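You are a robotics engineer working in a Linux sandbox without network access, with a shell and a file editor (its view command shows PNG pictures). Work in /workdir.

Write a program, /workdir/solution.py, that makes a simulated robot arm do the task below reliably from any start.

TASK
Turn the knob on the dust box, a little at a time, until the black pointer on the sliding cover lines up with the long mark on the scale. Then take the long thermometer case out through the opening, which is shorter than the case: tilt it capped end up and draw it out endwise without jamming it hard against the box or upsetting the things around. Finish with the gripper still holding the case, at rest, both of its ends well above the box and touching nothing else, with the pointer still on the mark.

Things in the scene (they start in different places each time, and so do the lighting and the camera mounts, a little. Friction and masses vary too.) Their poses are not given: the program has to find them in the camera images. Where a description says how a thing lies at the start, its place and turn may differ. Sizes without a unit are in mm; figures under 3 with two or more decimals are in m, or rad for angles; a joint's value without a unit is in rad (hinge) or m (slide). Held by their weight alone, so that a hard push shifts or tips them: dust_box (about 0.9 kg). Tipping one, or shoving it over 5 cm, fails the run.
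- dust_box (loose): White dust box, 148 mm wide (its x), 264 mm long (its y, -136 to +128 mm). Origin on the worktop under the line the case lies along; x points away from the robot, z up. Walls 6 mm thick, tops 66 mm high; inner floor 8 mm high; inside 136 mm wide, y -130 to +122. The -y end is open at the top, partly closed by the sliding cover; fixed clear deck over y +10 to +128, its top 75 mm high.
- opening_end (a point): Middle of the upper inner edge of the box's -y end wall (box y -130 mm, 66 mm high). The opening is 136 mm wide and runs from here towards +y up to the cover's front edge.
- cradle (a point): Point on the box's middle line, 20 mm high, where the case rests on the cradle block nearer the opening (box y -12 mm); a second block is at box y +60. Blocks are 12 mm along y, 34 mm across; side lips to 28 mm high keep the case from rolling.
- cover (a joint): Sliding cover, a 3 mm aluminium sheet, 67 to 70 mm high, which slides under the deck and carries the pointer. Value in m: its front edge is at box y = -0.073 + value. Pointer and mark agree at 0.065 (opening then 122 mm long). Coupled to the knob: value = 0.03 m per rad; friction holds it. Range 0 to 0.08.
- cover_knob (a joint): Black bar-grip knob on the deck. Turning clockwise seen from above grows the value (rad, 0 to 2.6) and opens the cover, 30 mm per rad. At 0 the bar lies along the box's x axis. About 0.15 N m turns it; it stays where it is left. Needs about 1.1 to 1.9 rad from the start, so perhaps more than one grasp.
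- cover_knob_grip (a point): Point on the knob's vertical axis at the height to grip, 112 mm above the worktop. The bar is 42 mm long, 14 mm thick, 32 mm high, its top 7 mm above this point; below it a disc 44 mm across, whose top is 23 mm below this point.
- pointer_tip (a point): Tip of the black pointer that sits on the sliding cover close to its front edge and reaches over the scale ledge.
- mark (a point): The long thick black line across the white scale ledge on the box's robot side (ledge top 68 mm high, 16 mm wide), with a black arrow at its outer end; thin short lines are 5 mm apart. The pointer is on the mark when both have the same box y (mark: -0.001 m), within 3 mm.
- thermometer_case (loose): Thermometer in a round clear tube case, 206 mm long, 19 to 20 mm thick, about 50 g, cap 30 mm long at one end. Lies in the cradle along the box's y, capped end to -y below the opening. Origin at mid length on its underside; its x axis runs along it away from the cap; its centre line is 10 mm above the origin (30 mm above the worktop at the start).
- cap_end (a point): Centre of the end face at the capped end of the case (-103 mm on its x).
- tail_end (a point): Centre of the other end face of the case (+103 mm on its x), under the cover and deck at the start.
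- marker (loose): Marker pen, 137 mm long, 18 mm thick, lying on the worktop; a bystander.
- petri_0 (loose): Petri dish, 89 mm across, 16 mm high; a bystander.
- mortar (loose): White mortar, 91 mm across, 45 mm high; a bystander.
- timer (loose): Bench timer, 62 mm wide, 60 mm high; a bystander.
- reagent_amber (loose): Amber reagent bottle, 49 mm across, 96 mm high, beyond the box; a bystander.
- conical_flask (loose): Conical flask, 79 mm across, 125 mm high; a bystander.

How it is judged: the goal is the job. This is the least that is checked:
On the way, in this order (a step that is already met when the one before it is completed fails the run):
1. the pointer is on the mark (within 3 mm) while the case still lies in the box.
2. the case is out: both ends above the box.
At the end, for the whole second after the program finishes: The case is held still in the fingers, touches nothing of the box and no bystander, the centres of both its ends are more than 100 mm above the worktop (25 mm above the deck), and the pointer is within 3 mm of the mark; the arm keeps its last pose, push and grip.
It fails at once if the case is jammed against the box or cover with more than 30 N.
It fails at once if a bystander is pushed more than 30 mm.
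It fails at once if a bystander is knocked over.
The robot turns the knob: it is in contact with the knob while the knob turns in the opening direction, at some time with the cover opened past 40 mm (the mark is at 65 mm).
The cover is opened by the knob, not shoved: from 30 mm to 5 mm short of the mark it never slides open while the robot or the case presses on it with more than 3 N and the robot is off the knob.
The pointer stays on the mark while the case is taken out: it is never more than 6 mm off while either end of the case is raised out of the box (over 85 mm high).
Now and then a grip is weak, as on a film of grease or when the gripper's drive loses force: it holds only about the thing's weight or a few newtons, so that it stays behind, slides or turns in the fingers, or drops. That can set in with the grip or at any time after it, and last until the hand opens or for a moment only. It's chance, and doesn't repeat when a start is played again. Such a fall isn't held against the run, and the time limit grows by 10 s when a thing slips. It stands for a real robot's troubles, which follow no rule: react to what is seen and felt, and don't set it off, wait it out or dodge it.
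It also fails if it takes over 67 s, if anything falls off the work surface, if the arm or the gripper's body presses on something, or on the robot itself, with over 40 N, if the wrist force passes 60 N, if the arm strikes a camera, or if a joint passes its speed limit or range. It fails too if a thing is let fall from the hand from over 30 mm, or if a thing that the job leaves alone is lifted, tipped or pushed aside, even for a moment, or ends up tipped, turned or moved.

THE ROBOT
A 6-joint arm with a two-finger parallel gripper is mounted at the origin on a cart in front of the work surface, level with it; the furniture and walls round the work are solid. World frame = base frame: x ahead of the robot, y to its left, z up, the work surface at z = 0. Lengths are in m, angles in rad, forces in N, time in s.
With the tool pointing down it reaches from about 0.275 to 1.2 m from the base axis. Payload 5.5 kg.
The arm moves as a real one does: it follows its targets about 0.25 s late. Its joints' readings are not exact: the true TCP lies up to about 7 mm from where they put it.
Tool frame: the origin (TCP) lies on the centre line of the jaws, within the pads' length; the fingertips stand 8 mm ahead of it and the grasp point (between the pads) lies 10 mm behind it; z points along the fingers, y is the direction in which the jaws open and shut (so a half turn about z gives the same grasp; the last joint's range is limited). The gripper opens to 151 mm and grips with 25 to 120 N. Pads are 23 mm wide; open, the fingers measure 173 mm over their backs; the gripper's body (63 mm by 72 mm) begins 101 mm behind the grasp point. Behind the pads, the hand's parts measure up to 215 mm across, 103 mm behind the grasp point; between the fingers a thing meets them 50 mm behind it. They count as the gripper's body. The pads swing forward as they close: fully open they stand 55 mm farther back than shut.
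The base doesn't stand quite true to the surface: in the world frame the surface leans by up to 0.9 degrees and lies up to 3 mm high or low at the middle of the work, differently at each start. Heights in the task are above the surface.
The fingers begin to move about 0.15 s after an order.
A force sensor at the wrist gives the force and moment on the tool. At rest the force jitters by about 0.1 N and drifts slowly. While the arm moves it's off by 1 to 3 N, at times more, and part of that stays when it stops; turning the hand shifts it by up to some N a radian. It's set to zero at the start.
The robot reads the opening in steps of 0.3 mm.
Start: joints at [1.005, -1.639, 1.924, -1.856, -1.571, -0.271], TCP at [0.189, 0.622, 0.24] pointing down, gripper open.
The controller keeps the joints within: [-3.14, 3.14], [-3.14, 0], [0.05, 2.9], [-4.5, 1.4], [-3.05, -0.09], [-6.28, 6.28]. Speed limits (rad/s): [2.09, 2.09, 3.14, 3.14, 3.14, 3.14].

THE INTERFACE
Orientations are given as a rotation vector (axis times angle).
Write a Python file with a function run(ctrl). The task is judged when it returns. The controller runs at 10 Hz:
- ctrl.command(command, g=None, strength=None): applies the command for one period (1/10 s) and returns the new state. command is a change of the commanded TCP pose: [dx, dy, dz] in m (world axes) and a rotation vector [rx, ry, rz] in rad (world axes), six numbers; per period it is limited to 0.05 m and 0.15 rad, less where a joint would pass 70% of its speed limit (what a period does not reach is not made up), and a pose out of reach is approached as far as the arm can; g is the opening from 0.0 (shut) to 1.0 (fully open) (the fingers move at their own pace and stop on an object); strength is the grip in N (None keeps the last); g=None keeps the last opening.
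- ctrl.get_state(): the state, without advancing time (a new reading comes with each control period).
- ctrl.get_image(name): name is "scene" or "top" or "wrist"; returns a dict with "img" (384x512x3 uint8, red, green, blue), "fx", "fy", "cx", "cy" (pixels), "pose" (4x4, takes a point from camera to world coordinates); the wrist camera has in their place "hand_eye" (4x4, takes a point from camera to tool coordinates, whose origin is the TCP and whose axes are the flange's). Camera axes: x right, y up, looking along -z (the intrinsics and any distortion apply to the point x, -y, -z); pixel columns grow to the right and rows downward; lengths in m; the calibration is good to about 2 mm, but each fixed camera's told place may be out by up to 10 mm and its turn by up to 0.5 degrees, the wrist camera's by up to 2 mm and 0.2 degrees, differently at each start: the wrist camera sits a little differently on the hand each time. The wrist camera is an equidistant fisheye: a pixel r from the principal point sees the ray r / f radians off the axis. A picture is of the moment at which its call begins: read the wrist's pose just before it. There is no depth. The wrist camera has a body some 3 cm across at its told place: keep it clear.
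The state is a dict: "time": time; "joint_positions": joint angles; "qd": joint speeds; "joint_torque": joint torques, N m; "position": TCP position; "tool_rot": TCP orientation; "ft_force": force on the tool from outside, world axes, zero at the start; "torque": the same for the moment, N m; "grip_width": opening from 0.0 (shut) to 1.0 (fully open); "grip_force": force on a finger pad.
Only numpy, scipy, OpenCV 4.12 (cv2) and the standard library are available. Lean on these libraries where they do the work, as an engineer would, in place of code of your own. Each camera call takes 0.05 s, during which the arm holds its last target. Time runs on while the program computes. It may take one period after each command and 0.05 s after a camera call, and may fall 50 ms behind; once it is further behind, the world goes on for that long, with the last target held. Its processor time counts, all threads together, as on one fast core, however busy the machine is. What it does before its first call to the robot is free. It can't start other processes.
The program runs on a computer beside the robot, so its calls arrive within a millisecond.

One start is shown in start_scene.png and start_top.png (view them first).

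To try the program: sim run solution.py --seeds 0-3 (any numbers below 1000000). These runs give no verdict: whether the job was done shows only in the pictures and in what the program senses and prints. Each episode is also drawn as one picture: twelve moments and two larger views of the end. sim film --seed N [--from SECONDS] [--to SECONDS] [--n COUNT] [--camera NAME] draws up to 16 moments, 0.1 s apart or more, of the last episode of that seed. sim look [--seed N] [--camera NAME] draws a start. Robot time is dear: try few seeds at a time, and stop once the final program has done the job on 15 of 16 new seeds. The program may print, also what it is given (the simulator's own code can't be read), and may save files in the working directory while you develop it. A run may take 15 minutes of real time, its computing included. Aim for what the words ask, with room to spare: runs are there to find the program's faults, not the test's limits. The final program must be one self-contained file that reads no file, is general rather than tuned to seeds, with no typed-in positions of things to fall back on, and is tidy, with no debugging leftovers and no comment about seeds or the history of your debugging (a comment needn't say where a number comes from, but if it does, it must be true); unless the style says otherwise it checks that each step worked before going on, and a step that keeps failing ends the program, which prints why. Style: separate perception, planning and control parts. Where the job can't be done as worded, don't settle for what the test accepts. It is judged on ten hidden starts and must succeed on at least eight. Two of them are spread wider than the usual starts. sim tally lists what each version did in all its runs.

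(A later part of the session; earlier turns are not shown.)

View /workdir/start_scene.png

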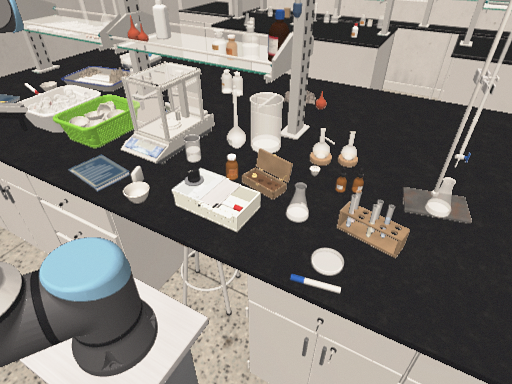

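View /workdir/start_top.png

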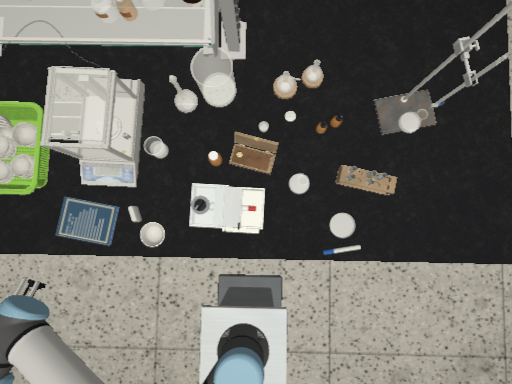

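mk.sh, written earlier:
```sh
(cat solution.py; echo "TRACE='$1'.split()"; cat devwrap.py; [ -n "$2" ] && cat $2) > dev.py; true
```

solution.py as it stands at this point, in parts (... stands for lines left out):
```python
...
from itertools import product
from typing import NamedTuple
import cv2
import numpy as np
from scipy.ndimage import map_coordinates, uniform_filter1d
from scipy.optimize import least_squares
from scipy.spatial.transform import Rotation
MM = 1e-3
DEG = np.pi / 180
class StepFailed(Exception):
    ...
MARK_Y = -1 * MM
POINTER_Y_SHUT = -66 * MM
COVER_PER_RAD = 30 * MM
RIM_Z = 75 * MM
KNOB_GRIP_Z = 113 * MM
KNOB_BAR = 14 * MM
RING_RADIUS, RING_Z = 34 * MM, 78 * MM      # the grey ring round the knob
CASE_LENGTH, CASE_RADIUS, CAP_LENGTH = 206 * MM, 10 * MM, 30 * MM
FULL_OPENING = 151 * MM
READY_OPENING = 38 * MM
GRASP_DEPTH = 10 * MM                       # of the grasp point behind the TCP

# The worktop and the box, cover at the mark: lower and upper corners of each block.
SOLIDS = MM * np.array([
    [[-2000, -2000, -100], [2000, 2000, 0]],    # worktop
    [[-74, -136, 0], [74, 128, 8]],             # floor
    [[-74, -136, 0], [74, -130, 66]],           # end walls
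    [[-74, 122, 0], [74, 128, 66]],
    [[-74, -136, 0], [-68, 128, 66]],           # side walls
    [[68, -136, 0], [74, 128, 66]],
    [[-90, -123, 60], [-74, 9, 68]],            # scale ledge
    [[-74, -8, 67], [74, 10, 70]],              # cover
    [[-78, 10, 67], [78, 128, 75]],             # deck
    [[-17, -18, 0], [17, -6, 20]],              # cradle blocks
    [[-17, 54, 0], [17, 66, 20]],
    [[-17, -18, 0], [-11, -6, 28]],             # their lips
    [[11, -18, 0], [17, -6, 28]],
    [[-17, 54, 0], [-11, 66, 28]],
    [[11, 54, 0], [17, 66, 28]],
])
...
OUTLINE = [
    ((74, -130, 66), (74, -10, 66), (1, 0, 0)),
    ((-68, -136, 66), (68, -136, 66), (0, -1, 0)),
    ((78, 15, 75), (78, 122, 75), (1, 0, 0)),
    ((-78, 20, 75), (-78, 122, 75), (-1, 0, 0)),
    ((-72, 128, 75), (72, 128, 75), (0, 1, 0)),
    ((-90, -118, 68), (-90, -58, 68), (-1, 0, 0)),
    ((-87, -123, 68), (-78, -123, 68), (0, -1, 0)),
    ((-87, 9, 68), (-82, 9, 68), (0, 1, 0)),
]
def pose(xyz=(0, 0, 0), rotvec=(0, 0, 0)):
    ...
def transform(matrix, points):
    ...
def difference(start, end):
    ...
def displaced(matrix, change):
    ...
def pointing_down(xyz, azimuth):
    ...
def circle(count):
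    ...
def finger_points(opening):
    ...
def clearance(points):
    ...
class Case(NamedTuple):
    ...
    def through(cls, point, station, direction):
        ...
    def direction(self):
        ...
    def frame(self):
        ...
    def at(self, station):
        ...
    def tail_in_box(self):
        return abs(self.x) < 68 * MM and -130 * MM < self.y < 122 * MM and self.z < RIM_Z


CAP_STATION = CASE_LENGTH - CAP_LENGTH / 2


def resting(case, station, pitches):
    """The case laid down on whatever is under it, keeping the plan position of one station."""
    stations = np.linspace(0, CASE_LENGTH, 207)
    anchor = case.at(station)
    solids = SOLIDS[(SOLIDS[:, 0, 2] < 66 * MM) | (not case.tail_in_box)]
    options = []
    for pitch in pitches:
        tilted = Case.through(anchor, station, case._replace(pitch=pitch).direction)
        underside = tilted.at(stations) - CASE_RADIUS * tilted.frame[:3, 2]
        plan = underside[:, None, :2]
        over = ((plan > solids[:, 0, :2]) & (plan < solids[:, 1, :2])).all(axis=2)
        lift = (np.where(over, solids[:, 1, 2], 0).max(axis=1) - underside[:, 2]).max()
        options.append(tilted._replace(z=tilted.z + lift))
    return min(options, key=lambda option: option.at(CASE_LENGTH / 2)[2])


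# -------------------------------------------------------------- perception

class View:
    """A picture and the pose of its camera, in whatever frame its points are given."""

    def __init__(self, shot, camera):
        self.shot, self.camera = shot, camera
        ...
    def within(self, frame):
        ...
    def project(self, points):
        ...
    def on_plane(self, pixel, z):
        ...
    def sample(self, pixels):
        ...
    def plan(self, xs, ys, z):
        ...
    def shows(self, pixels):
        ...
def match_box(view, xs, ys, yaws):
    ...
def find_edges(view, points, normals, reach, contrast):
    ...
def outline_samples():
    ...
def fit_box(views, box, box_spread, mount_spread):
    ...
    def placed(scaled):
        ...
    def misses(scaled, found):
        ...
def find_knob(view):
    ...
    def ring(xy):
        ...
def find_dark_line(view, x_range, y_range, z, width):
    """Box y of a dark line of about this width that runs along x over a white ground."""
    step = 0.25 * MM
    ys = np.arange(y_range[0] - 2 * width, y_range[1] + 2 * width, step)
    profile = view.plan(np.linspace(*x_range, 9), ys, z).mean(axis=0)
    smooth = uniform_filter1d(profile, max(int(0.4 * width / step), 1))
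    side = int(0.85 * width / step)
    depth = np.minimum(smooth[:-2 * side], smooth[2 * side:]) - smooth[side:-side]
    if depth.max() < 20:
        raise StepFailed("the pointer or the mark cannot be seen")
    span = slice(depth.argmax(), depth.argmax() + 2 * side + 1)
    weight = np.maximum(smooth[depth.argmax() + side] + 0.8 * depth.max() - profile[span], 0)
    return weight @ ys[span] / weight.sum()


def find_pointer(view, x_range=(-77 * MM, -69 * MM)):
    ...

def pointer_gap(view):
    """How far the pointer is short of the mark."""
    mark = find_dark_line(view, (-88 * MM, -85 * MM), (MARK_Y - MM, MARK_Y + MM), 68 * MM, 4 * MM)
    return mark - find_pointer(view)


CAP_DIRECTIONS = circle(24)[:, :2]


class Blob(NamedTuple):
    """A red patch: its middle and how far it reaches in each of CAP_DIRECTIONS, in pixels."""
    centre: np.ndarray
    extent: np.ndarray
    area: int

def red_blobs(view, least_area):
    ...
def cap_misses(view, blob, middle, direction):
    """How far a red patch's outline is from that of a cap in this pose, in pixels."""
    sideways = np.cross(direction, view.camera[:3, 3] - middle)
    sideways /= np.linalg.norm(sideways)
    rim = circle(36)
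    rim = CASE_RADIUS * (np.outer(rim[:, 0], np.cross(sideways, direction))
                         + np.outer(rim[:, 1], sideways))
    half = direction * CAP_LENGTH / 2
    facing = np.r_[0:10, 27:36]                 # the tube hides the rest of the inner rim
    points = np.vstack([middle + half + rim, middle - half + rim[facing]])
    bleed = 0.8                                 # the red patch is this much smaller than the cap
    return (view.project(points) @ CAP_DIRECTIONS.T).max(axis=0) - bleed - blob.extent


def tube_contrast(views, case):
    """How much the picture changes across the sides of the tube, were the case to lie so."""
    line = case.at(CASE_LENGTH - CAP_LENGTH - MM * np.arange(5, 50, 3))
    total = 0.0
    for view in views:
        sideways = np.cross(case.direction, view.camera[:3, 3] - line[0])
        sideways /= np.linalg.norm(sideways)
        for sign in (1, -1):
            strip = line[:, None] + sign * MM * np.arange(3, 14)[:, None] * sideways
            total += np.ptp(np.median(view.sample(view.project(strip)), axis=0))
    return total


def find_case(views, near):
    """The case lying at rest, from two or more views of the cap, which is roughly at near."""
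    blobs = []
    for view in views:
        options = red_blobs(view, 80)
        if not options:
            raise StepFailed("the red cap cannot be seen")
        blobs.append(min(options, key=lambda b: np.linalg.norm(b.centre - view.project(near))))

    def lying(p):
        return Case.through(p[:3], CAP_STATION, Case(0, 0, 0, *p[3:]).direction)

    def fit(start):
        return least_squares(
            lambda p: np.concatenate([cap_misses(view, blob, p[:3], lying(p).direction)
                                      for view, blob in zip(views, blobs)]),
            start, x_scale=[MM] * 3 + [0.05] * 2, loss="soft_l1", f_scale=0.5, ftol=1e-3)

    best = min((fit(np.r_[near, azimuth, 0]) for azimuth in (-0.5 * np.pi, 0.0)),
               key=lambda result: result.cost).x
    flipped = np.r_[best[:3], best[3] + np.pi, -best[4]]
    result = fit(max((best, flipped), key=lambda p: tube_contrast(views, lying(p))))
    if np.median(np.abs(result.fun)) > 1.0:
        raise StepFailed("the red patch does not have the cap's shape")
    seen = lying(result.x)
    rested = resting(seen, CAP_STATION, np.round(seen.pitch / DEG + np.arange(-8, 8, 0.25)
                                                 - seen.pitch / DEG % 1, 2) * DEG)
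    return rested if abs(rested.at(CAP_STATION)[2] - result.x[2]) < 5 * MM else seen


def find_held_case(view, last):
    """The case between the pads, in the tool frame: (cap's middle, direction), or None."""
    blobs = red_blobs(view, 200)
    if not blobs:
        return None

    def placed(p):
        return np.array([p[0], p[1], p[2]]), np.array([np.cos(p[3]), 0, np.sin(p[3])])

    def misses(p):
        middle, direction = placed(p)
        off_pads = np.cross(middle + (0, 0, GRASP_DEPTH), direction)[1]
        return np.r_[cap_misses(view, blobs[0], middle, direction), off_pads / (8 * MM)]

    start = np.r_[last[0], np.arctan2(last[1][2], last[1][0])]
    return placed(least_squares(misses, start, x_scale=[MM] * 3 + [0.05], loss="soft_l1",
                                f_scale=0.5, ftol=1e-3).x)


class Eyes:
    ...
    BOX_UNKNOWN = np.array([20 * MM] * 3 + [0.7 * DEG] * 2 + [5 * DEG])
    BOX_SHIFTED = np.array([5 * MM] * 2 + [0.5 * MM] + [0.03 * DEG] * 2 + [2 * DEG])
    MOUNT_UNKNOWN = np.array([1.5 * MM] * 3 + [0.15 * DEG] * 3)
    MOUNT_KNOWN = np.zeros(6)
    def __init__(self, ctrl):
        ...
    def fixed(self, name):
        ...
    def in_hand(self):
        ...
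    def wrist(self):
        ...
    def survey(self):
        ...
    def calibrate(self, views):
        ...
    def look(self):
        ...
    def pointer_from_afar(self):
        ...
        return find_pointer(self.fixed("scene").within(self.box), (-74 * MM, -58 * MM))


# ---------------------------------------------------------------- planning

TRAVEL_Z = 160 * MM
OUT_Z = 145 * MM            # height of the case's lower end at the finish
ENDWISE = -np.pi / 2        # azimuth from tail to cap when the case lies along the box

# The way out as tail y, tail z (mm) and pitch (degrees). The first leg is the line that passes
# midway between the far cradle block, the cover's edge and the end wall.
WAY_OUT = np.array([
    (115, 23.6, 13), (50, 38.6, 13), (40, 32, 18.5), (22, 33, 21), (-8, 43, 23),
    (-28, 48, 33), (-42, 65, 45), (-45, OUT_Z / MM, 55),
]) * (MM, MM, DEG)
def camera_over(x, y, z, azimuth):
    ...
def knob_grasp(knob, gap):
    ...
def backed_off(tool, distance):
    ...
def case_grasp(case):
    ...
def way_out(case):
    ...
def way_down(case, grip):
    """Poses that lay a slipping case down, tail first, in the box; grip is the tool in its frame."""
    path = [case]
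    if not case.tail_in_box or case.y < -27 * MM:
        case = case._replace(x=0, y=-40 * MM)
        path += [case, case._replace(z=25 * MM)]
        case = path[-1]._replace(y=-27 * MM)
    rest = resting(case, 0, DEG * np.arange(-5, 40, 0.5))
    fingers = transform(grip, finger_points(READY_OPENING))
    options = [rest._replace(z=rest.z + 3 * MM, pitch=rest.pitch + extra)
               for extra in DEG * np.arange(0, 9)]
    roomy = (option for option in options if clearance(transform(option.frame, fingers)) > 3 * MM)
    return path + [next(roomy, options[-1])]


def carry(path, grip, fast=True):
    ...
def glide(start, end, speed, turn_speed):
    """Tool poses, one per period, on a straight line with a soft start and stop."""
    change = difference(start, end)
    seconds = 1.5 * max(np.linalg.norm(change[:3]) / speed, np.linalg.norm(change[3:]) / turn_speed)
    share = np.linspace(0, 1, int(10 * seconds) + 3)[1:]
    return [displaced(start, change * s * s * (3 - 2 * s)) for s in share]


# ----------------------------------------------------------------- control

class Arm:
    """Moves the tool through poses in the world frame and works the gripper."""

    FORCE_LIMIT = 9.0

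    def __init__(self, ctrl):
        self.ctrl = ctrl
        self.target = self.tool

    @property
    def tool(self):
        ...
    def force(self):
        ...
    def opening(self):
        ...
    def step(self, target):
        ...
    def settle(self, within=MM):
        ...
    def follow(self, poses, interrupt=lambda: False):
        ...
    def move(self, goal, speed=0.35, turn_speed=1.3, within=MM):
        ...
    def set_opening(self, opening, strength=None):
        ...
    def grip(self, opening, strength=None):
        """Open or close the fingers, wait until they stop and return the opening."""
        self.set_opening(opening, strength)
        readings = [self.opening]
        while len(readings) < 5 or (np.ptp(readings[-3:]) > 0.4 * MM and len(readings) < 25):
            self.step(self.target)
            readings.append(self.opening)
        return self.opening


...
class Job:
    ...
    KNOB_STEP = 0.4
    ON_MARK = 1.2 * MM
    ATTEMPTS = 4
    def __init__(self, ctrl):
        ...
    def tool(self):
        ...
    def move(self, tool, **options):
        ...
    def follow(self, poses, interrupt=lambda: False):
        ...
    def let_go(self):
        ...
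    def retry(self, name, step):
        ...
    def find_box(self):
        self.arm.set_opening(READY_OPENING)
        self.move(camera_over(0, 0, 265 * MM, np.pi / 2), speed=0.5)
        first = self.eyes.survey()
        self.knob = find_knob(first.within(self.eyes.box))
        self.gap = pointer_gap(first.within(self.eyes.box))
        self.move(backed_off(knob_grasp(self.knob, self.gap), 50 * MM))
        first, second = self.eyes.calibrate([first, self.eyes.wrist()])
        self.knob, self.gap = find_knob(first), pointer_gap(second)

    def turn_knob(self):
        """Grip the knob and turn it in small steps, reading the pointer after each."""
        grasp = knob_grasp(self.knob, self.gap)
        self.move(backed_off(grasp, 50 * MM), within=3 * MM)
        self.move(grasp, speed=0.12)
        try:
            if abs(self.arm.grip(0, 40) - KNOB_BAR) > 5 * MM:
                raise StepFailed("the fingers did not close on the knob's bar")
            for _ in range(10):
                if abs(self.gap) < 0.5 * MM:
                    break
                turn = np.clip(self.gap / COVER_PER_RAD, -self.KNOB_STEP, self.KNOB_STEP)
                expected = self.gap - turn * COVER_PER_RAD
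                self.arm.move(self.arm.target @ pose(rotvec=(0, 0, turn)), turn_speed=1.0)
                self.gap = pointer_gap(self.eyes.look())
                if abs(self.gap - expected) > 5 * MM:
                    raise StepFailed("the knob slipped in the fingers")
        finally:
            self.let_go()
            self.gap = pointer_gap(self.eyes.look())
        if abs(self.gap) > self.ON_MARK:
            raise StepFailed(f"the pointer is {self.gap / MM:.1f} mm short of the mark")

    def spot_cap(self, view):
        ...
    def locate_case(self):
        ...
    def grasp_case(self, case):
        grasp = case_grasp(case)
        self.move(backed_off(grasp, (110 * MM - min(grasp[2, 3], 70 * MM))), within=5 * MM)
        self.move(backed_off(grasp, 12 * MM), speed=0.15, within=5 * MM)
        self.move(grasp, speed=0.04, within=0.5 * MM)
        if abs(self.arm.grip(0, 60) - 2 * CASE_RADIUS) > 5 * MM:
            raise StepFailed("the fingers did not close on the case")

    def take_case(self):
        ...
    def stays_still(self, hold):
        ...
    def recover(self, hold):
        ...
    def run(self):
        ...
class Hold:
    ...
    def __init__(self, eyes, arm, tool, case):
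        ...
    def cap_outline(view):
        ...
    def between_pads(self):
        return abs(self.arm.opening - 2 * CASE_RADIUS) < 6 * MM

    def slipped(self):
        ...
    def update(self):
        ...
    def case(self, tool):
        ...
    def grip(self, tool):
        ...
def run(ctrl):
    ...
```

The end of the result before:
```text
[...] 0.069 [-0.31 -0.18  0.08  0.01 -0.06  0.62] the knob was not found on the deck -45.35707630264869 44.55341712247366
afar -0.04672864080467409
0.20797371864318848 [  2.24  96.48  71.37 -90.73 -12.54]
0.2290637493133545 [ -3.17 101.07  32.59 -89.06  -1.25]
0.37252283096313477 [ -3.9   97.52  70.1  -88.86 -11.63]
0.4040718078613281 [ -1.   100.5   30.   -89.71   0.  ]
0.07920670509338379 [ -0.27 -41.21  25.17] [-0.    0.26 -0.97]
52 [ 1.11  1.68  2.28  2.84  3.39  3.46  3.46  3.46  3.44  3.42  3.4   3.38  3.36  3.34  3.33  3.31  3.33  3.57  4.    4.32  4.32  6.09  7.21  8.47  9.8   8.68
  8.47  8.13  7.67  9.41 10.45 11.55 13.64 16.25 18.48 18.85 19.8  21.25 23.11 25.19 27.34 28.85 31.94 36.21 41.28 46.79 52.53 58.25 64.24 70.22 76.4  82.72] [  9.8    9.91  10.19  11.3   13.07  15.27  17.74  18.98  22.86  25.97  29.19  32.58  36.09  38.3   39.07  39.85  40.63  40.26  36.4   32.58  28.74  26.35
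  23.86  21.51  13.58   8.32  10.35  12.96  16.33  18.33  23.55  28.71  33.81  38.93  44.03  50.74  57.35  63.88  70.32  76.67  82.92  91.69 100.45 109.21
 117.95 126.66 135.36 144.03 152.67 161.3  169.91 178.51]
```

```bash
cd /workdir; cat > t2.py <<'E'
from solution import *
import pickle,time
np.set_printoptions(precision=1,suppress=True,linewidth=200)
rows=[]
for k,yc in (('-49',-.0828),('190',-.0897)):
    c,top,sc,out=pickle.load(open(f'data/p1_{k}.pkl','rb'))
    box=match_box(View(top,top['pose']),np.arange(0.3, 0.85, 4 * MM),np.arange(-0.45, 0.45, 4 * MM), DEG * np.arange(-60, 61, 3))
    vs=[View(f,pose(s['position'],s['tool_rot'])@f['hand_eye']) for s,f in out]
    o=MM*np.arange(-36,37,2);box=box@match_box(vs[0].within(box),o,o,DEG*np.arange(-8,8.1))
    box,m=fit_box(vs,box,Eyes.BOX_UNKNOWN,Eyes.MOUNT_UNKNOWN)
    vs=[View(v.shot,v.camera@m).within(box) for v in vs];r=[]
    for v in vs:
        b=red_blobs(v,80)[0];mid=np.array([0,yc,.03]);print(cap_misses(v,b,mid,np.array([0,-1.,0])))
        x,y=b.centre.astype(int);im=cv2.resize(cv2.copyMakeBorder(v.image,30,30,30,30,0)[y+5:y+55,x+5:x+55,::-1],None,fx=6,fy=6,interpolation=cv2.INTER_NEAREST)
        for e in (-1,1):
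            for p in v.project(mid+circle(24)[:,[0,2,1]]*.01+[0,e*.015,0]): cv2.circle(im,tuple(((p-[x-25,y-25]+.5)*6).astype(int)),1,(255,0,0),-1)
        r.append(im)
    rows.append(np.hstack(r))
cv2.imwrite('pics/a.png',np.vstack(rows))
E
python3 t2.py
```

View /workdir/pics/a.png

```text
[ 0.3  0.6  0.8  0.9  0.7  0.4  0.2  0.4  0.5  0.5  0.3  0.1 -0.6 -0.5 -0.3 -0.1 -0.2 -0.3 -0.4 -0.1  0.3  0.6  0.6  0.5]
[ 0.6  0.9  1.1  1.2  1.1  0.8  0.3  0.4  0.4  0.4  0.  -0.3 -0.4 -0.2 -0.  -0.  -0.3 -0.6 -0.5 -0.3 -0.1  0.2  0.4  0.5]
[-0.4 -0.4 -0.1  0.2  0.4  0.4  0.1  0.7  1.2  1.4  1.4  1.3  1.2  1.3  1.4  1.2  0.9  0.3 -0.4 -0.3 -0.2 -0.3 -0.3 -0.3]
[ 0.4  0.3  0.2 -0.   0.5  1.   1.4  1.6  1.5  1.4  2.3  2.4  2.2  1.6  0.9  0.1 -0.4 -0.3 -0.1 -0.3 -0.4 -0.2 -0.4 -0.2]
[ 1.7  1.8  1.8  1.6  1.1  1.2  1.2  0.8  0.3 -0.2 -0.6 -0.5 -0.6 -0.7 -0.6 -0.4 -0.4 -0.1  0.   0.3  0.4  0.3  0.6  1.3]
[ 0.7  0.7  0.6  0.5  0.1 -0.4 -0.9 -0.6 -0.5 -0.3 -0.6 -0.8 -0.5 -0.4 -0.2  0.2  0.4  0.2  0.7  1.1  1.5  1.7  1.6  1.3]
[-0.1  0.4  0.6  0.6  0.6  0.5  0.2  0.5  0.7  0.8  0.7  0.6 -0.   0.4  0.4  0.3 -0.  -0.3 -0.3 -0.4 -0.2  0.2  0.1 -0. ]
[-0.2  0.3  0.5  0.7  0.7  0.6  0.4  0.6  0.7  0.7  0.7  0.5 -0.   0.1  0.2  0.2  0.1 -0.2 -0.3 -0.2 -0.2 -0.1  0.  -0.2]
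[-0.  -0.3 -0.1  0.1  0.1  0.1 -0.1  0.5  0.8  1.   1.   0.9  0.7  1.1  1.2  1.2  1.   0.6  0.1  0.1  0.1  0.1 -0.1 -0.3]
[-0.1  0.1  0.1 -0.2  0.3  0.8  1.1  1.2  1.2  1.   1.5  1.7  1.6  1.4  1.   0.5  0.2  0.4  0.6  0.1 -0.2 -0.2 -0.3 -0.2]
[ 1.4  1.6  1.6  1.4  0.9  1.1  1.2  1.   0.6 -0.   0.   0.2  0.2 -0.1 -0.2 -0.1 -0.3 -0.2  0.3  0.1 -0.  -0.1  0.3  0.9]
[ 0.3  0.4  0.5  0.4  0.2 -0.  -0.3 -0.2 -0.1 -0.  -0.2 -0.3 -0.4 -0.2 -0.1  0.   0.1  0.1  0.1  0.6  1.   1.3  1.4  1.4]
```

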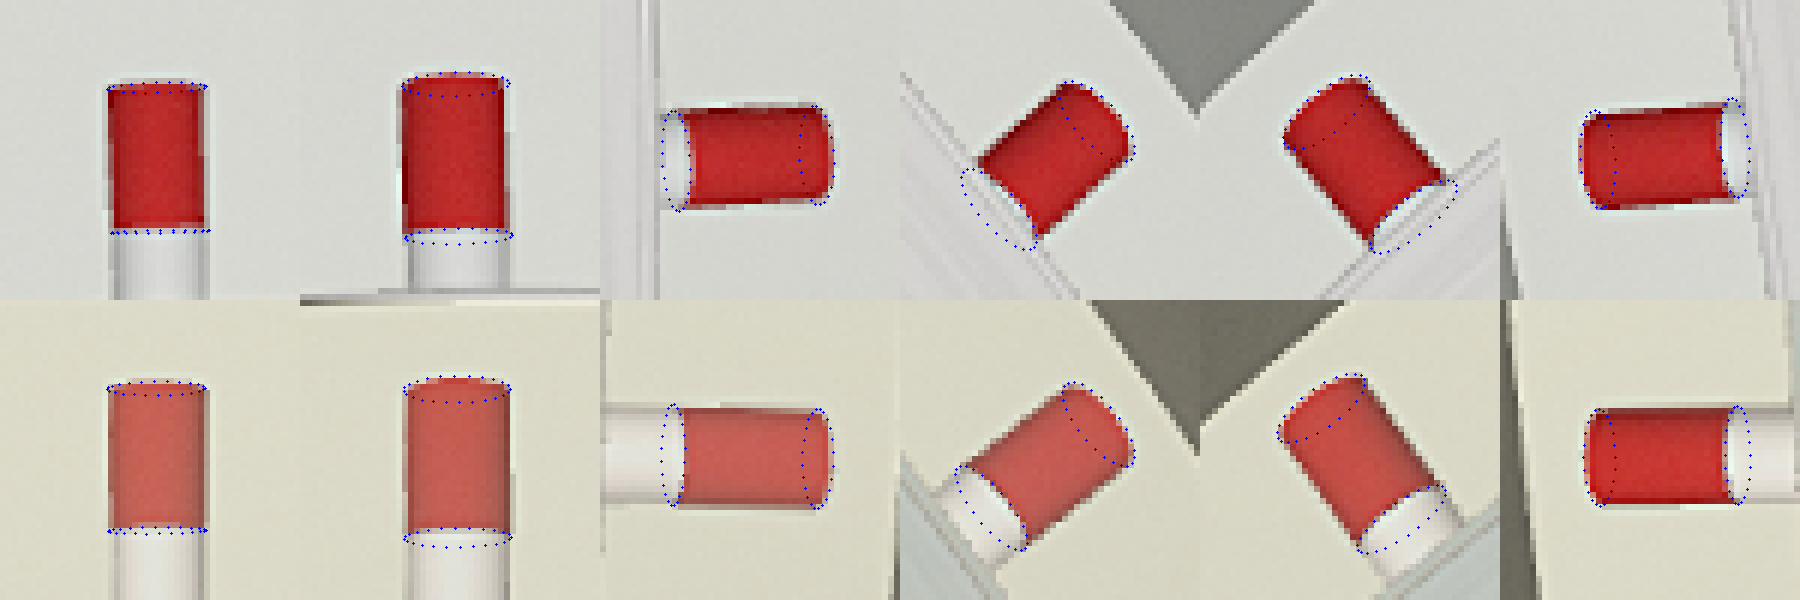

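```bash
cd /workdir; python3 - <<'E'
s=open('solution.py').read()
def rep(a,b):
    global s
    assert s.count(a)==1,a
    s=s.replace(a,b)
a=s.index('def resting');b=s.index('# -------------------------------------------------------------- perception')
s=s[:a]+'''def resting(case, station, under_cover):
    """The case laid down on what is below it, keeping the plan position of one station."""
    stations = np.linspace(0, CASE_LENGTH, 104)
    solids = SOLIDS[SOLIDS[:, 0, 2] < 66 * MM] if under_cover else SOLIDS
    pitches = DEG * np.arange(-25, 45, 0.5)
    level, rise = np.cos(pitches)[:, None], np.sin(pitches)[:, None]
    along = (stations - station) * level + CASE_RADIUS * rise       # the underside, per pitch
    height = (stations - station) * rise - CASE_RADIUS * level
    anchor = case.at(station)[:2]
    plan = anchor + along[..., None, None] * (np.cos(case.azimuth), np.sin(case.azimuth))
    over = ((plan > solids[:, 0, :2]) & (plan < solids[:, 1, :2])).all(axis=-1)
    z = (np.where(over, solids[:, 1, 2], 0).max(axis=-1) - height).max(axis=1)
    lowest = np.argmin(z + (CASE_LENGTH / 2 - station) * rise[:, 0])
    return Case.through(np.r_[anchor, z[lowest]], station,
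                        case._replace(pitch=pitches[lowest]).direction)


'''+s[b:]
rep('''    rim = circle(36)
    rim = CASE_RADIUS * (np.outer(rim[:, 0], np.cross(sideways, direction))
                         + np.outer(rim[:, 1], sideways))
    half = direction * CAP_LENGTH / 2
    facing = np.r_[0:10, 27:36]                 # the tube hides the rest of the inner rim
    points = np.vstack([middle + half + rim, middle - half + rim[facing]])
    bleed = 0.8                                 # the red patch is this much smaller than the cap
    return (view.project(points) @ CAP_DIRECTIONS.T).max(axis=0) - bleed - blob.extent
''','''    rim = RED_RADIUS * circle(36)[:, :2] @ (np.cross(sideways, direction), sideways)
    half = direction * RED_LENGTH / 2
    facing = np.r_[0:8, 29:36]                  # the tube hides the rest of the inner rim
    points = np.vstack([middle + half + rim, middle - half + rim[facing]])
    return (view.project(points) @ CAP_DIRECTIONS.T).max(axis=0) - blob.extent
''')
rep('''CAP_DIRECTIONS = circle(24)[:, :2]
''','''CAP_DIRECTIONS = circle(24)[:, :2]
RED_RADIUS, RED_LENGTH = 9.1 * MM, 28 * MM      # the part of the cap that shows clearly red
''')
rep("np.ptp(np.median(view.sample(view.project(strip)), axis=0))","np.median(np.ptp(view.sample(view.project(strip)), axis=1))")
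rep("MM * np.arange(5, 50, 3))","MM * np.arange(4, 40, 2))")
a=s.index('    best = min((fit(np.r_[near');b=s.index('def find_held_case')
s=s[:a]+'''    result = min((fit(np.r_[near, azimuth, 0]) for azimuth in (-np.pi / 2, 0)),
                 key=lambda option: option.cost)
    if np.median(np.abs(result.fun)) > 1.0:
        raise StepFailed("the red patch does not have the cap's shape")
    # The cap gives its place well, its pitch poorly and not which way the tube goes.
    middle = result.x[:3]
    seen = [Case.through(middle, CAP_STATION, sign * lying(result.x).direction) for sign in (1, -1)]
    rested = [resting(case, CAP_STATION, under) for case in seen for under in (True, False)]
    rested = [case for case in rested if abs(case.at(CAP_STATION)[2] - middle[2]) < 6 * MM]
    case = max(rested or seen, key=lambda option: tube_contrast(views, option))
    if (abs(middle[0]) < 3 * MM and abs(middle[2] - CRADLED_Z) < 5 * MM
            and abs(case.azimuth - ENDWISE) < 4 * DEG):
        return Case(0, case.y, CRADLED_Z, ENDWISE, 0)
    return case


'''+s[b:]
rep('''ENDWISE = -np.pi / 2        # azimuth from tail to cap when the case lies along the box
''','')
rep('''FULL_OPENING = 151''','''CRADLED_Z = 30 * MM
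ENDWISE = -np.pi / 2                        # azimuth from tail to cap in the cradle
FULL_OPENING = 151''')
rep("resting(case, 0, DEG * np.arange(-5, 40, 0.5))","resting(case, 0, under_cover=True)")
rep('''    if depth.max() < 20:
''','''    place = np.array([np.mean(x_range), ys[depth.argmax() + side], z])
    if depth.max() < 20 or not view.shows(view.project(place)):
''')
open('solution.py','w').write(s)
E
python3 t1.py | grep -v '^ *[0-9. ]*$' | cut -c1-150 | grep -v knob; bash mk.sh "find_knob pointer_gap find_case case_grasp find_held_case fit_box"; sim run dev.py --seeds 0
```

```text
0.09293603897094727 [527.33 -45.58   0.  ]
0.4497413635253906 [525.59 -51.94   4.5 ] [-0.28  0.58 -1.63  1.15 -3.52 -0.26]
0.086 [-0.05  0.1   0.31 -0.03 -0.04 -0.76] [ 0.02 92.17] -46.000282573372374 44.65344953504639
afar -0.04670169452865212
0.292036771774292 [  0.   108.08  30.   -90.01   0.  ]
0.27022361755371094 [  0.   108.02  30.   -90.01   0.  ]
0.2261345386505127 [  0.   108.34  30.   -90.01   0.  ]
0.2017059326171875 [  0.   108.27  30.   -90.01   0.  ]
0.09747600555419922 [  0.   -37.44  25.17] [-0.    0.26 -0.97]
54 [ 1.09  1.68  2.28  2.82  3.38  3.95  4.28  4.28  4.28  4.28  4.28  4.28  4.28  4.28  4.28  4.28  4.28  4.28  4.31  4.32  4.32  4.32  4.32  6.09  7
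 76.4  82.72] [  6.07   6.18   6.5    7.96  10.15  12.7   15.42  15.28  19.11  22.99  26.    29.23  32.62  36.13  38.4   39.17  39.94  40.72  40.35  3
 103.43 112.2  120.96 129.71 138.44 147.15 155.84 164.5  173.13 181.75]
0.07945561408996582 [542.32 182.41   0.  ]
0.43477869033813477 [540.65 179.64   3.86] [ 1.94 -0.3  -0.12  1.65 -1.72  0.06]
0.074 [ 0.1  -0.01  0.25 -0.02 -0.01  0.39] [ 0.11 92.33] the pointer or the mark cannot be seen the pointer or the mark cannot be seen
0.079 [ 0.    0.24  0.43 -0.05 -0.03 -0.16] [ 0.14 92.38] -45.533973038752976 44.53810757193708
afar -0.04672864080467409
0.1975400447845459 [  0.   101.05  30.   -90.01   0.  ]
0.2144315242767334 [  0.   101.24  30.   -90.01   0.  ]
0.25299668312072754 [  0.   101.75  30.   -90.01   0.  ]
0.29056262969970703 [  0.   101.28  30.   -90.01   0.  ]
0.07559370994567871 [  0.   -40.42  25.17] [-0.    0.26 -0.97]
53 [ 1.09  1.69  2.29  2.83  3.39  3.97  4.28  4.28  4.28  4.28  4.29  4.28  4.28  4.28  4.29  4.28  4.28  4.31  4.3   4.29  4.3   4.32  6.09  7.21  8
 82.72] [  9.03   9.15   9.43  10.59  12.44  14.7   17.22  18.31  21.97  25.02  27.99  31.13  34.4   37.75  38.7   39.43  40.16  40.89  39.7   36.07  
 109.21 117.95 126.66 135.36 144.03 152.67 161.3  169.91 178.51]
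seed 0: ran (49.3 s, 0.1 s of it while the program computed)
  peaks (forces smoothed over 0.04 s; joint_speed as a share of its limit): {'wrist_N': 8.3, 'joint_speed': 0.55}
  printed:
      3.3 fit_box T [523.6 -52.5   7.3][  0.12   0.13 -16.75] | T [0. 0. 0.][0. 0. 0.]
      3.3 find_knob [ 0.03 92.15]
      3.3 pointer_gap 44.77
      6.5 fit_box T [525.5 -52.1   7.1][  0.32  -0.08 -16.76] | T [0.6 0.  0. ][ 0.1  -0.12 -0.03]
      6.5 find_knob [ 0.04 92.23]
      6.5 pointer_gap 44.57
      9.8 fit_box T [525.4 -52.2   7.1][  0.33  -0.08 -16.88] | T [0. 0. 0.][0. 0. 0.]
      9.8 pointer_gap 32.81
      11.2 fit_box T [525.2 -52.2   7.1][  0.33  -0.08 -16.82] | T [0. 0. 0.][0. 0. 0.]
      11.2 pointer_gap 20.93
      12.5 fit_box T [524.8 -53.    7.2][  0.33  -0.08 -16.92] | T [0. 0. 0.][0. 0. 0.]
      12.5 pointer_gap 9.02
      13.7 fit_box T [525.2 -51.5   7.3][  0.33  -0.08 -16.94] | T [0. 0. 0.][0. 0. 0.]
      13.7 pointer_gap 0.55
      14.2 fit_box T [525.2 -51.5   7.4][  0.33  -0.08 -16.91] | T [0. 0. 0.][0. 0. 0.]
      14.2 pointer_gap -0.48
      15.6 fit_box T [525.  -51.7   7.2][  0.34  -0.09 -16.89] | T [0. 0. 0.][0. 0. 0.]
      15.6 pointer_gap -0.64
      17.1 fit_box T [525.2 -52.2   7.3][  0.34  -0.09 -16.9 ] | T [0. 0. 0.][0. 0. 0.]
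      17.1 pointer_gap -0.15
      18.4 find_case Case [  0.  108.3  30.  -90.    0. ]
      18.4 case_grasp T [  0.  -37.4  25.2][180.  15. -90.]
    taking the case: the fingers did not close on the case
      25.1 fit_box T [525.2 -52.2   7.3][  0.34  -0.09 -16.91] | T [0. 0. 0.][0. 0. 0.]
      25.1 pointer_gap -0.39
      26.4 find_case Case [  0.  108.2  30.  -90.    0. ]
      26.4 case_grasp T [  0.  -37.5  25.2][180.  15. -90.]
    taking the case: the fingers did not close on the case
      33.2 fit_box T [525.2 -52.1   7.4][  0.34  -0.1  -16.91] | T [0. 0. 0.][0. 0. 0.]
      33.2 pointer_gap -0.61
      34.5 find_case Case [  0.  108.1  30.  -90.    0. ]
      34.5 case_grasp T [  0.  -37.7  25.2][180.  15. -90.]
    taking the case: the fingers did not close on the case
      41.2 fit_box T [525.2 -52.2   7.4][  0.34  -0.1  -16.92] | T [0. 0. 0.][0. 0. 0.]
      41.2 pointer_gap -0.76
      42.5 find_case Case [  0. 108.  30. -90.   0.]
      42.6 case_grasp T [  0.  -37.7  25.2][180.  15. -90.]
    taking the case: the fingers did not close on the case
    stopped: taking the case keeps failing: the fingers did not close on the case
    data/r_165751.pkl
seed 0 drawn, picture: /workdir/pics/film_4_0.png
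1 run
```

```bash
cd /workdir; cat > show.py <<'E'
import sys,pickle,numpy as np,cv2
np.set_printoptions(precision=1,suppress=True,linewidth=200)
log,imgs=pickle.load(open(sys.argv[1],'rb'));a,b=map(float,sys.argv[2:4]);k=int(sys.argv[4]) if len(sys.argv)>4 else 1
for s in [s for s in log if a<=s['time']<=b][::k]: print('%.2f'%s['time'],s['position']*1e3,s['ft_force'],s['torque']*100,'w %.1f f %.1f'%(s['grip_width']*151,s['grip_force']))
ims=[(s['time'],f['img'][...,::-1].copy()) for n,s,f in imgs if a<=s['time']<=b]
ims=[ims[int(i)] for i in np.linspace(0,len(ims)-1,min(9,len(ims)))]
for t,i in ims: cv2.putText(i,'%.2f'%t,(5,20),0,.7,(0,255,255),2)
ims=[i for t,i in ims];ims+=[ims[0]*0]*(-len(ims)%3)
cv2.imwrite('pics/a.png',np.vstack([np.hstack(ims[i:i+3]) for i in range(0,len(ims),3)]))
E
python3 show.py data/r_165751.pkl 0 24 2 | tail -n +32
```

View /workdir/pics/a.png

```text
6.40 [550.4  35.1 160.7] [ 0.2 -0.8 -0.4] [-5.3 -2.3 -1.2] w 38.0 f 0.0
6.65 [550.7  35.3 160.5] [ 0.3 -0.8 -0.2] [-5.3 -1.8 -1.4] w 38.0 f 0.0
6.85 [551.4  35.4 159.8] [ 0.4 -0.7  0.4] [-5.5  0.3 -0.7] w 38.0 f 0.0
7.05 [551.8  35.4 152.5] [ 0.  -1.4  0.7] [-6.5  0.1 -2.2] w 38.0 f 0.0
7.25 [551.9  35.5 138. ] [-0.  -0.4 -1. ] [-6.6 -0.7 -0.7] w 38.0 f 0.0
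7.45 [551.9  35.6 122.5] [-0.  -0.2 -0.7] [-7.6 -0.6 -1.1] w 38.0 f 0.0
7.65 [551.8  35.7 113.8] [ 0.  -0.8 -0.6] [-6.1 -0.9 -0.5] w 38.0 f 0.0
7.85 [551.8  35.6 111.4] [ 0.5 -0.5 -0.2] [-5.6 -1.2 -0.8] w 38.0 f 0.0
8.05 [551.9  35.6 110.8] [ 0.5 -0.4 -0.3] [-5.6 -2.  -0.9] w 31.6 f 0.0
8.25 [552.1  35.6 111. ] [-0.8 -0.2  5.5] [18.8 42.2 -5.9] w 12.0 f 39.9
8.45 [552.2  35.6 111. ] [-1.  -0.   5.9] [20.2 51.6 -5.6] w 12.0 f 39.9
8.65 [552.2  35.6 111. ] [-1.2 -0.9  5.5] [18.8 55.3 14.8] w 12.0 f 40.0
8.85 [552.2  35.6 111. ] [-2.1  0.1  5.4] [16.7 62.5 15.4] w 12.0 f 40.0
9.05 [552.1  35.6 111. ] [-2.7 -1.2  6.3] [13.2 74.8 15.4] w 12.0 f 40.1
9.25 [552.2  35.6 111. ] [-2.2 -0.6  6.8] [12.5 84.3 15.5] w 12.0 f 40.1
9.45 [552.1  35.6 111. ] [-2.4 -0.5  6.7] [13.1 90.7 14.5] w 12.0 f 40.1
9.65 [552.1  35.6 111. ] [-2.3 -1.   6.6] [12.1 91.6 14.1] w 12.0 f 40.1
9.90 [552.1  35.6 111. ] [-2.6 -0.8  6.6] [11.2 92.9 14.7] w 12.0 f 40.1
10.10 [552.1  35.6 111. ] [-2.1 -0.5  7. ] [12.8 95.  15.5] w 12.0 f 40.1
10.30 [552.1  35.6 111. ] [-2.5 -1.   7.4] [ 13.8 103.   15.8] w 12.0 f 40.2
10.50 [552.1  35.6 111. ] [-3.  -0.6  7.9] [ 15.7 117.2  15.4] w 12.0 f 40.2
10.70 [552.1  35.6 111. ] [-2.6 -0.8  8.2] [ 17.3 124.5  14.9] w 12.0 f 40.3
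10.90 [552.1  35.6 111. ] [-3.3 -0.5  7.8] [ 18.  128.   15.7] w 12.0 f 40.3
11.10 [552.1  35.6 111. ] [-3.5 -0.6  7.4] [ 18.1 129.8  15.1] w 12.0 f 40.3
11.35 [552.1  35.6 111. ] [-4.  -0.5  7.3] [ 17.5 124.8  14.7] w 12.0 f 40.3
11.55 [552.1  35.6 111. ] [-2.9 -0.5  6.6] [14.7 96.2 15.4] w 12.0 f 40.1
11.75 [552.1  35.6 111. ] [-2.4 -1.6  6.9] [16.2 95.1 15.6] w 12.0 f 40.1
11.95 [552.1  35.6 111. ] [-1.6 -0.8  6.4] [20.9 95.4 15.9] w 12.0 f 40.2
12.15 [552.1  35.6 111. ] [-2.5 -0.5  6.7] [ 22.7 100.3  14.9] w 12.0 f 40.2
12.35 [552.1  35.6 111. ] [-3.  -0.   6.8] [ 23.8 101.2  14.9] w 12.0 f 40.2
12.60 [552.1  35.6 111. ] [-2.9  0.1  7. ] [ 23.7 102.   15. ] w 12.0 f 40.2
12.80 [552.1  35.6 111. ] [-3.1  0.3  7. ] [ 26.3 103.1  16.7] w 12.0 f 40.2
13.00 [552.1  35.6 111. ] [-3.  -0.8  7.4] [ 29.9 110.   15.8] w 12.0 f 40.2
13.20 [552.1  35.6 111. ] [-3.7  0.1  7.8] [ 36.  117.   14.9] w 12.0 f 40.2
13.40 [552.1  35.6 111. ] [-3.9  0.   7.4] [ 37.7 120.9  14.7] w 12.0 f 40.2
13.60 [552.1  35.6 111. ] [-4.1  0.2  7.4] [ 37.9 119.7  14.5] w 12.0 f 40.2
13.85 [552.1  35.6 111. ] [-4.   0.2  7.6] [ 39.4 119.8  15.5] w 12.0 f 40.2
14.05 [552.1  35.7 111. ] [-4.2  0.6  7.5] [ 39.8 120.2  14.5] w 12.0 f 40.2
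14.30 [552.1  35.6 111. ] [-4.   0.5  7.6] [ 40.6 120.6  14.8] w 12.0 f 40.2
14.50 [551.8  35.7 110.6] [-1.  -0.7  0.2] [-5.7  3.5 -2. ] w 34.4 f 0.0
14.70 [551.9  35.6 110.6] [-0.9 -0.9  0.2] [-6.4  3.5 -0.8] w 38.0 f 0.0
14.90 [551.8  35.7 110.8] [-1.2 -1.  -0.5] [-7.2  3.4 -0.9] w 38.0 f 0.0
15.10 [551.7  35.6 119.2] [-1.2  0.2 -0.3] [-6.1  3.7 -1.4] w 38.0 f 0.0
15.30 [552.1  35.4 142.7] [-1.1 -1.  -0.3] [-7.2  0.6 -1.3] w 38.0 f 0.0
15.50 [552.2  35.3 160.8] [-0.7 -1.1  0.9] [-5.8  3.  -1.3] w 38.0 f 0.0
15.80 [551.6  34.9 167.1] [-0.2 -0.1 -0.4] [-1.4  0.4 -0.6] w 38.0 f 0.0
16.00 [550.2  30.5 167.7] [-0.8 -0.4  0.7] [-1.4  0.7 -1.2] w 38.0 f 0.0
16.20 [547.3  21.6 167.7] [-0.6 -1.4 -1. ] [-5.1  1.9 -1.1] w 38.0 f 0.0
16.40 [544.   11.  167.7] [-1.7 -1.8  0.3] [-8.8  3.1 -0.7] w 38.0 f 0.0
16.60 [541.5   3.2 167.6] [-0.8 -1.2 -0.1] [-10.    3.1  -1. ] w 38.0 f 0.0
16.80 [540.5   0.2 167.6] [-0.1 -0.7 -0.4] [-9.1  1.5 -0.5] w 38.0 f 0.0
17.00 [540.2  -0.6 167.5] [-0.2 -1.2 -0.2] [-8.5  0.6 -0.8] w 38.0 f 0.0
17.30 [539.3  -3.8 167.5] [-0.6  0.4 -0.3] [13.  -3.7 -1.5] w 38.0 f 0.0
17.50 [533.  -26.6 167.4] [-0.   0.6 -0.5] [ 7.1 -2.5 -1.4] w 38.0 f 0.0
17.70 [522.3 -64.7 167.3] [-2.1 -1.5 -0.2] [-19.9   4.8   0.2] w 38.0 f 0.0
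17.90 [514.6 -89.5 167.1] [-0.2 -0.8 -0.7] [-21.4   5.4  -0.4] w 38.0 f 0.0
18.10 [512.  -96.9 167. ] [-0.5 -1.1  0.1] [-11.2   1.6  -0.7] w 38.0 f 0.0
18.30 [511.4 -98.7 167. ] [ 0.1 -1.  -0.1] [-8.4  0.9 -0.3] w 38.0 f 0.0
18.60 [511.2 -99.4 164.8] [-0.8  0.6  0.7] [ 3.5 -2.6 -1.4] w 38.0 f 0.0
18.80 [ 509.6 -102.4  148. ] [-0.4  1.1  1.2] [-27.9   7.9  -1. ] w 38.0 f 0.0
19.00 [ 507.7 -106.8  125.8] [-1.1 -3.  -1.5] [-84.   23.8  -0.5] w 38.0 f 0.0
19.20 [ 507.4 -108.9  116.8] [-1.1 -1.  -0.1] [-87.1  26.7   0.3] w 38.0 f 0.0
19.40 [ 507.5 -109.3  114.6] [-0.7 -1.3 -0.8] [-86.8  26.6   0.1] w 38.0 f 0.0
19.60 [ 508.  -108.5  110.4] [ 0.2 -0.5 -0.1] [-86.   25.   -0.9] w 38.0 f 0.0
19.80 [ 509.2 -105.2   96.9] [-0.9 -0.7 -0. ] [-86.5  25.3  -0.5] w 38.0 f 0.0
20.00 [ 510.8 -100.    76.8] [ 0.1 -0.6 -0.7] [-85.8  25.3  -0.4] w 38.0 f 0.0
20.20 [512.2 -94.9  57.8] [-0.5 -1.2 -0.3] [-86.1  25.6  -0.4] w 38.0 f 0.0
20.40 [512.9 -92.1  47.6] [-0.3 -1.  -0.2] [-86.7  24.8  -0.7] w 38.0 f 0.0
20.60 [513.2 -91.2  44.3] [ 0.4 -1.  -0.2] [-86.2  24.4  -1.3] w 38.0 f 0.0
20.80 [513.5 -90.4  41. ] [-0.4 -1.1  0.1] [-86.   25.9  -0.8] w 38.0 f 0.0
21.00 [513.9 -89.1  36.4] [-0.8 -1.  -0.2] [-87.   26.    0.2] w 38.0 f 0.0
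21.20 [514.1 -88.3  33.4] [-0.4 -0.9  0.2] [-86.   25.6   0.4] w 38.0 f 0.0
21.40 [514.2 -88.1  32.5] [-0.4 -0.5  0.2] [-85.   25.4  -0.3] w 38.0 f 0.0
21.60 [514.2 -88.1  32.3] [-0.3 -0.6 -0. ] [-85.4  25.4  -0.4] w 31.6 f 0.0
21.80 [514.5 -88.2  32.5] [-1.3  0.   6. ] [ 5.2 43.8 13.3] w 14.5 f 61.1
22.00 [514.5 -88.2  32.6] [-1.4  0.   6.1] [ 4.8 43.9 14.7] w 14.5 f 61.1
22.20 [514.4 -88.1  32.4] [-0.4 -0.3 -0.3] [-84.6  28.2   0.3] w 21.0 f 0.0
22.40 [514.2 -88.   32.2] [-0.4 -0.3 -0.1] [-85.1  25.5  -0.3] w 38.0 f 0.0
22.60 [514.2 -88.   32.3] [-0.4 -0.3 -0.2] [-85.2  25.9   0.2] w 38.0 f 0.0
22.80 [513.9 -88.4  33.7] [-0.2 -0.  -1.2] [-83.9  24.7   0.2] w 38.0 f 0.0
23.00 [512.9 -91.9  46.9] [-1.6 -0.9 -1. ] [-87.5  26.4  -1.1] w 38.0 f 0.0
23.20 [511.1 -99.8  75.5] [-2.1 -0.  -0.5] [-85.3  27.6   0.1] w 38.0 f 0.0
23.40 [ 508.5 -109.6  111.7] [-0.3 -0.9  0.2] [-86.3  25.2  -0.1] w 38.0 f 0.0
23.60 [ 505.9 -117.9  143.7] [ 0.7 -1.2  0.4] [-88.1  24.9  -1.1] w 38.0 f 0.0
23.80 [ 504.2 -122.   160.7] [ 0.3 -0.5 -0.2] [-85.7  26.8   0.1] w 38.0 f 0.0
24.00 [ 504.4 -120.4  165.5] [-1.2 -2.7 -0.5] [-110.2   34.5   -0.7] w 38.0 f 0.0
```

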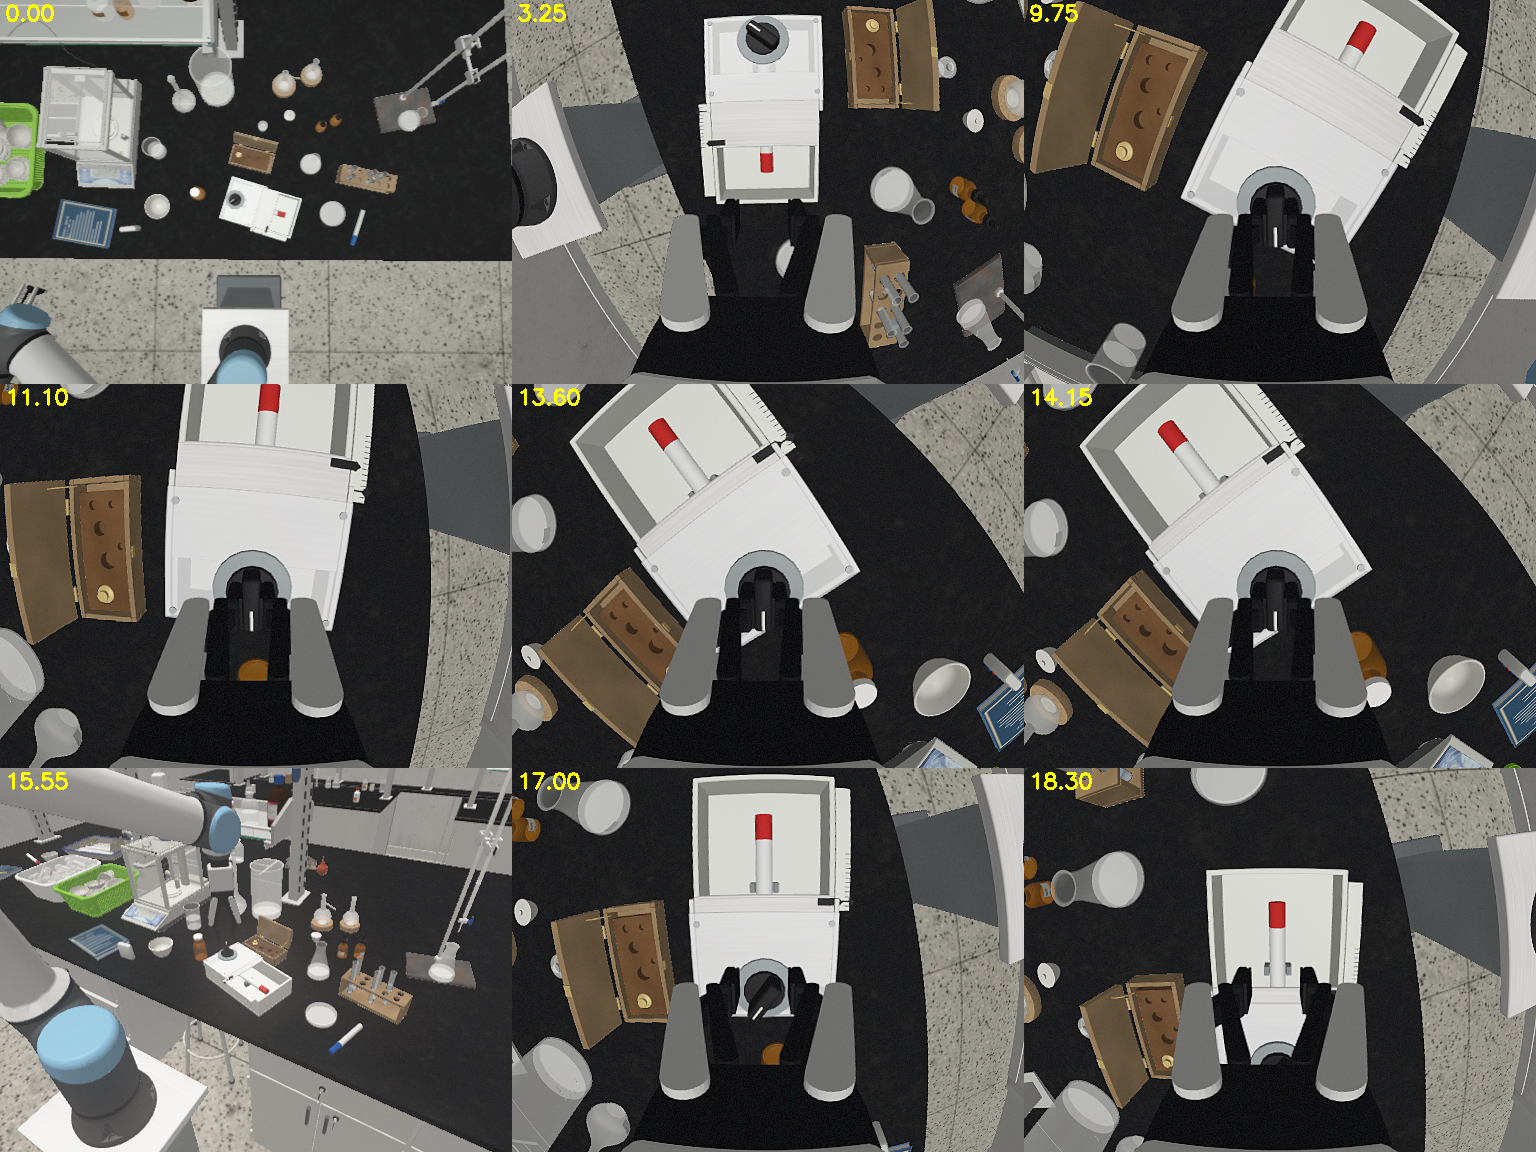

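```bash
cd /workdir; cat > ed.py <<'E'
s=open('solution.py').read()
def rep(a,b):
    global s
    assert s.count(a)==1,a
    s=s.replace(a,b)
def between(a,b,new):
    global s
    i=s.index(a);j=s.index(b,i);s=s[:i]+new+s[j:]
def save(): open('solution.py','w').write(s)
E
python3 - <<'E'
from ed import *
rep('''        return self.opening

''','''
    def close_on(self, thickness, strength):
        """Close the fingers, ease off the push this gives, and tell whether they hold the thing."""
        unloaded = self.force
        self.grip(0, strength)
        give = np.clip((self.force - unloaded) / self.STIFFNESS, -MM, MM)
        for _ in range(2):
            self.step(pose(give / 2) @ self.target)
        self.step(self.target)
        return self.holds(thickness)

    def holds(self, thickness):
        """Whether the opening suits a thing this thick, which sinks a little into the pads."""
        return thickness - 9 * MM < self.opening < thickness + 4 * MM

''')
rep('"""Open or close the fingers, wait until they stop and return the opening."""','"""Open or close the fingers and wait until they stop."""')
rep("    FORCE_LIMIT = 9.0\n","    FORCE_LIMIT = 9.0       # N\n    STIFFNESS = 15e3        # N/m\n")
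rep("if abs(self.arm.grip(0, 40) - KNOB_BAR) > 5 * MM:","if not self.arm.close_on(KNOB_BAR, 40):")
rep("if abs(self.arm.grip(0, 60) - 2 * CASE_RADIUS) > 5 * MM:","if not self.arm.close_on(2 * CASE_RADIUS, 50):")
rep("return abs(self.arm.opening - 2 * CASE_RADIUS) < 6 * MM","return self.arm.holds(2 * CASE_RADIUS)")
rep("camera_over(0, 0, 265 * MM, np.pi / 2)","camera_over(0, -8 * MM, 290 * MM, np.pi / 2)")
rep("if abs(self.gap) < 0.5 * MM:","if abs(self.gap) < 0.7 * MM:")
save()
E
bash mk.sh "pointer_gap find_case case_grasp find_held_case"; sim run dev.py --seeds 0-2
```

```text
seed 0: ran (32.25 s)
  peaks (forces smoothed over 0.04 s; joint_speed as a share of its limit): {'wrist_N': 7.6, 'joint_speed': 0.56}
  printed:
      3.3 pointer_gap 44.96
      6.5 pointer_gap 44.57
      10.1 pointer_gap 32.79
      11.3 pointer_gap 20.84
      12.7 pointer_gap 8.81
      13.8 pointer_gap 0.61
      15.2 pointer_gap 0.39
      16.6 pointer_gap 0.8
      17.9 find_case Case [  0.  108.3  30.  -90.    0. ]
      17.9 case_grasp T [  0.  -37.4  25.2][180.  15. -90.]
    done: case out and held, pointer 0.8 mm from the mark 0.0003360508833189415
    data/r_167677.pkl
seed 1: ran (33.2 s)
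  peaks (forces smoothed over 0.04 s; joint_speed as a share of its limit): {'wrist_N': 8.37, 'joint_speed': 0.44}
  printed:
      2.8 pointer_gap 44.85
      6.0 pointer_gap 44.38
      9.9 pointer_gap 32.66
      11.2 pointer_gap 20.74
      12.6 pointer_gap 8.68
      13.8 pointer_gap 0.89
      14.3 pointer_gap -0.76
      14.8 pointer_gap -0.3
      16.2 pointer_gap -0.04
      17.7 pointer_gap 0.1
      19.0 find_case Case [  0.  101.3  30.  -90.    0. ]
      19.0 case_grasp T [  0.  -40.4  25.2][180.  15. -90.]
    done: case out and held, pointer 0.1 mm from the mark 0.00045576714165475925
    data/r_167746.pkl
seed 2: ran (7.55 s)
  peaks (forces smoothed over 0.04 s; joint_speed as a share of its limit): {'wrist_N': 1.15, 'joint_speed': 0.51}
  printed:
      3.2 pointer_gap 50.47
    stopped: the pointer or the mark cannot be seen
    data/r_166499.pkl
seed 0 drawn, picture: /workdir/pics/film_7_0.png
seed 1 drawn, picture: /workdir/pics/film_7_1.png
seed 2 drawn, picture: /workdir/pics/film_7_2.png
3 run
```

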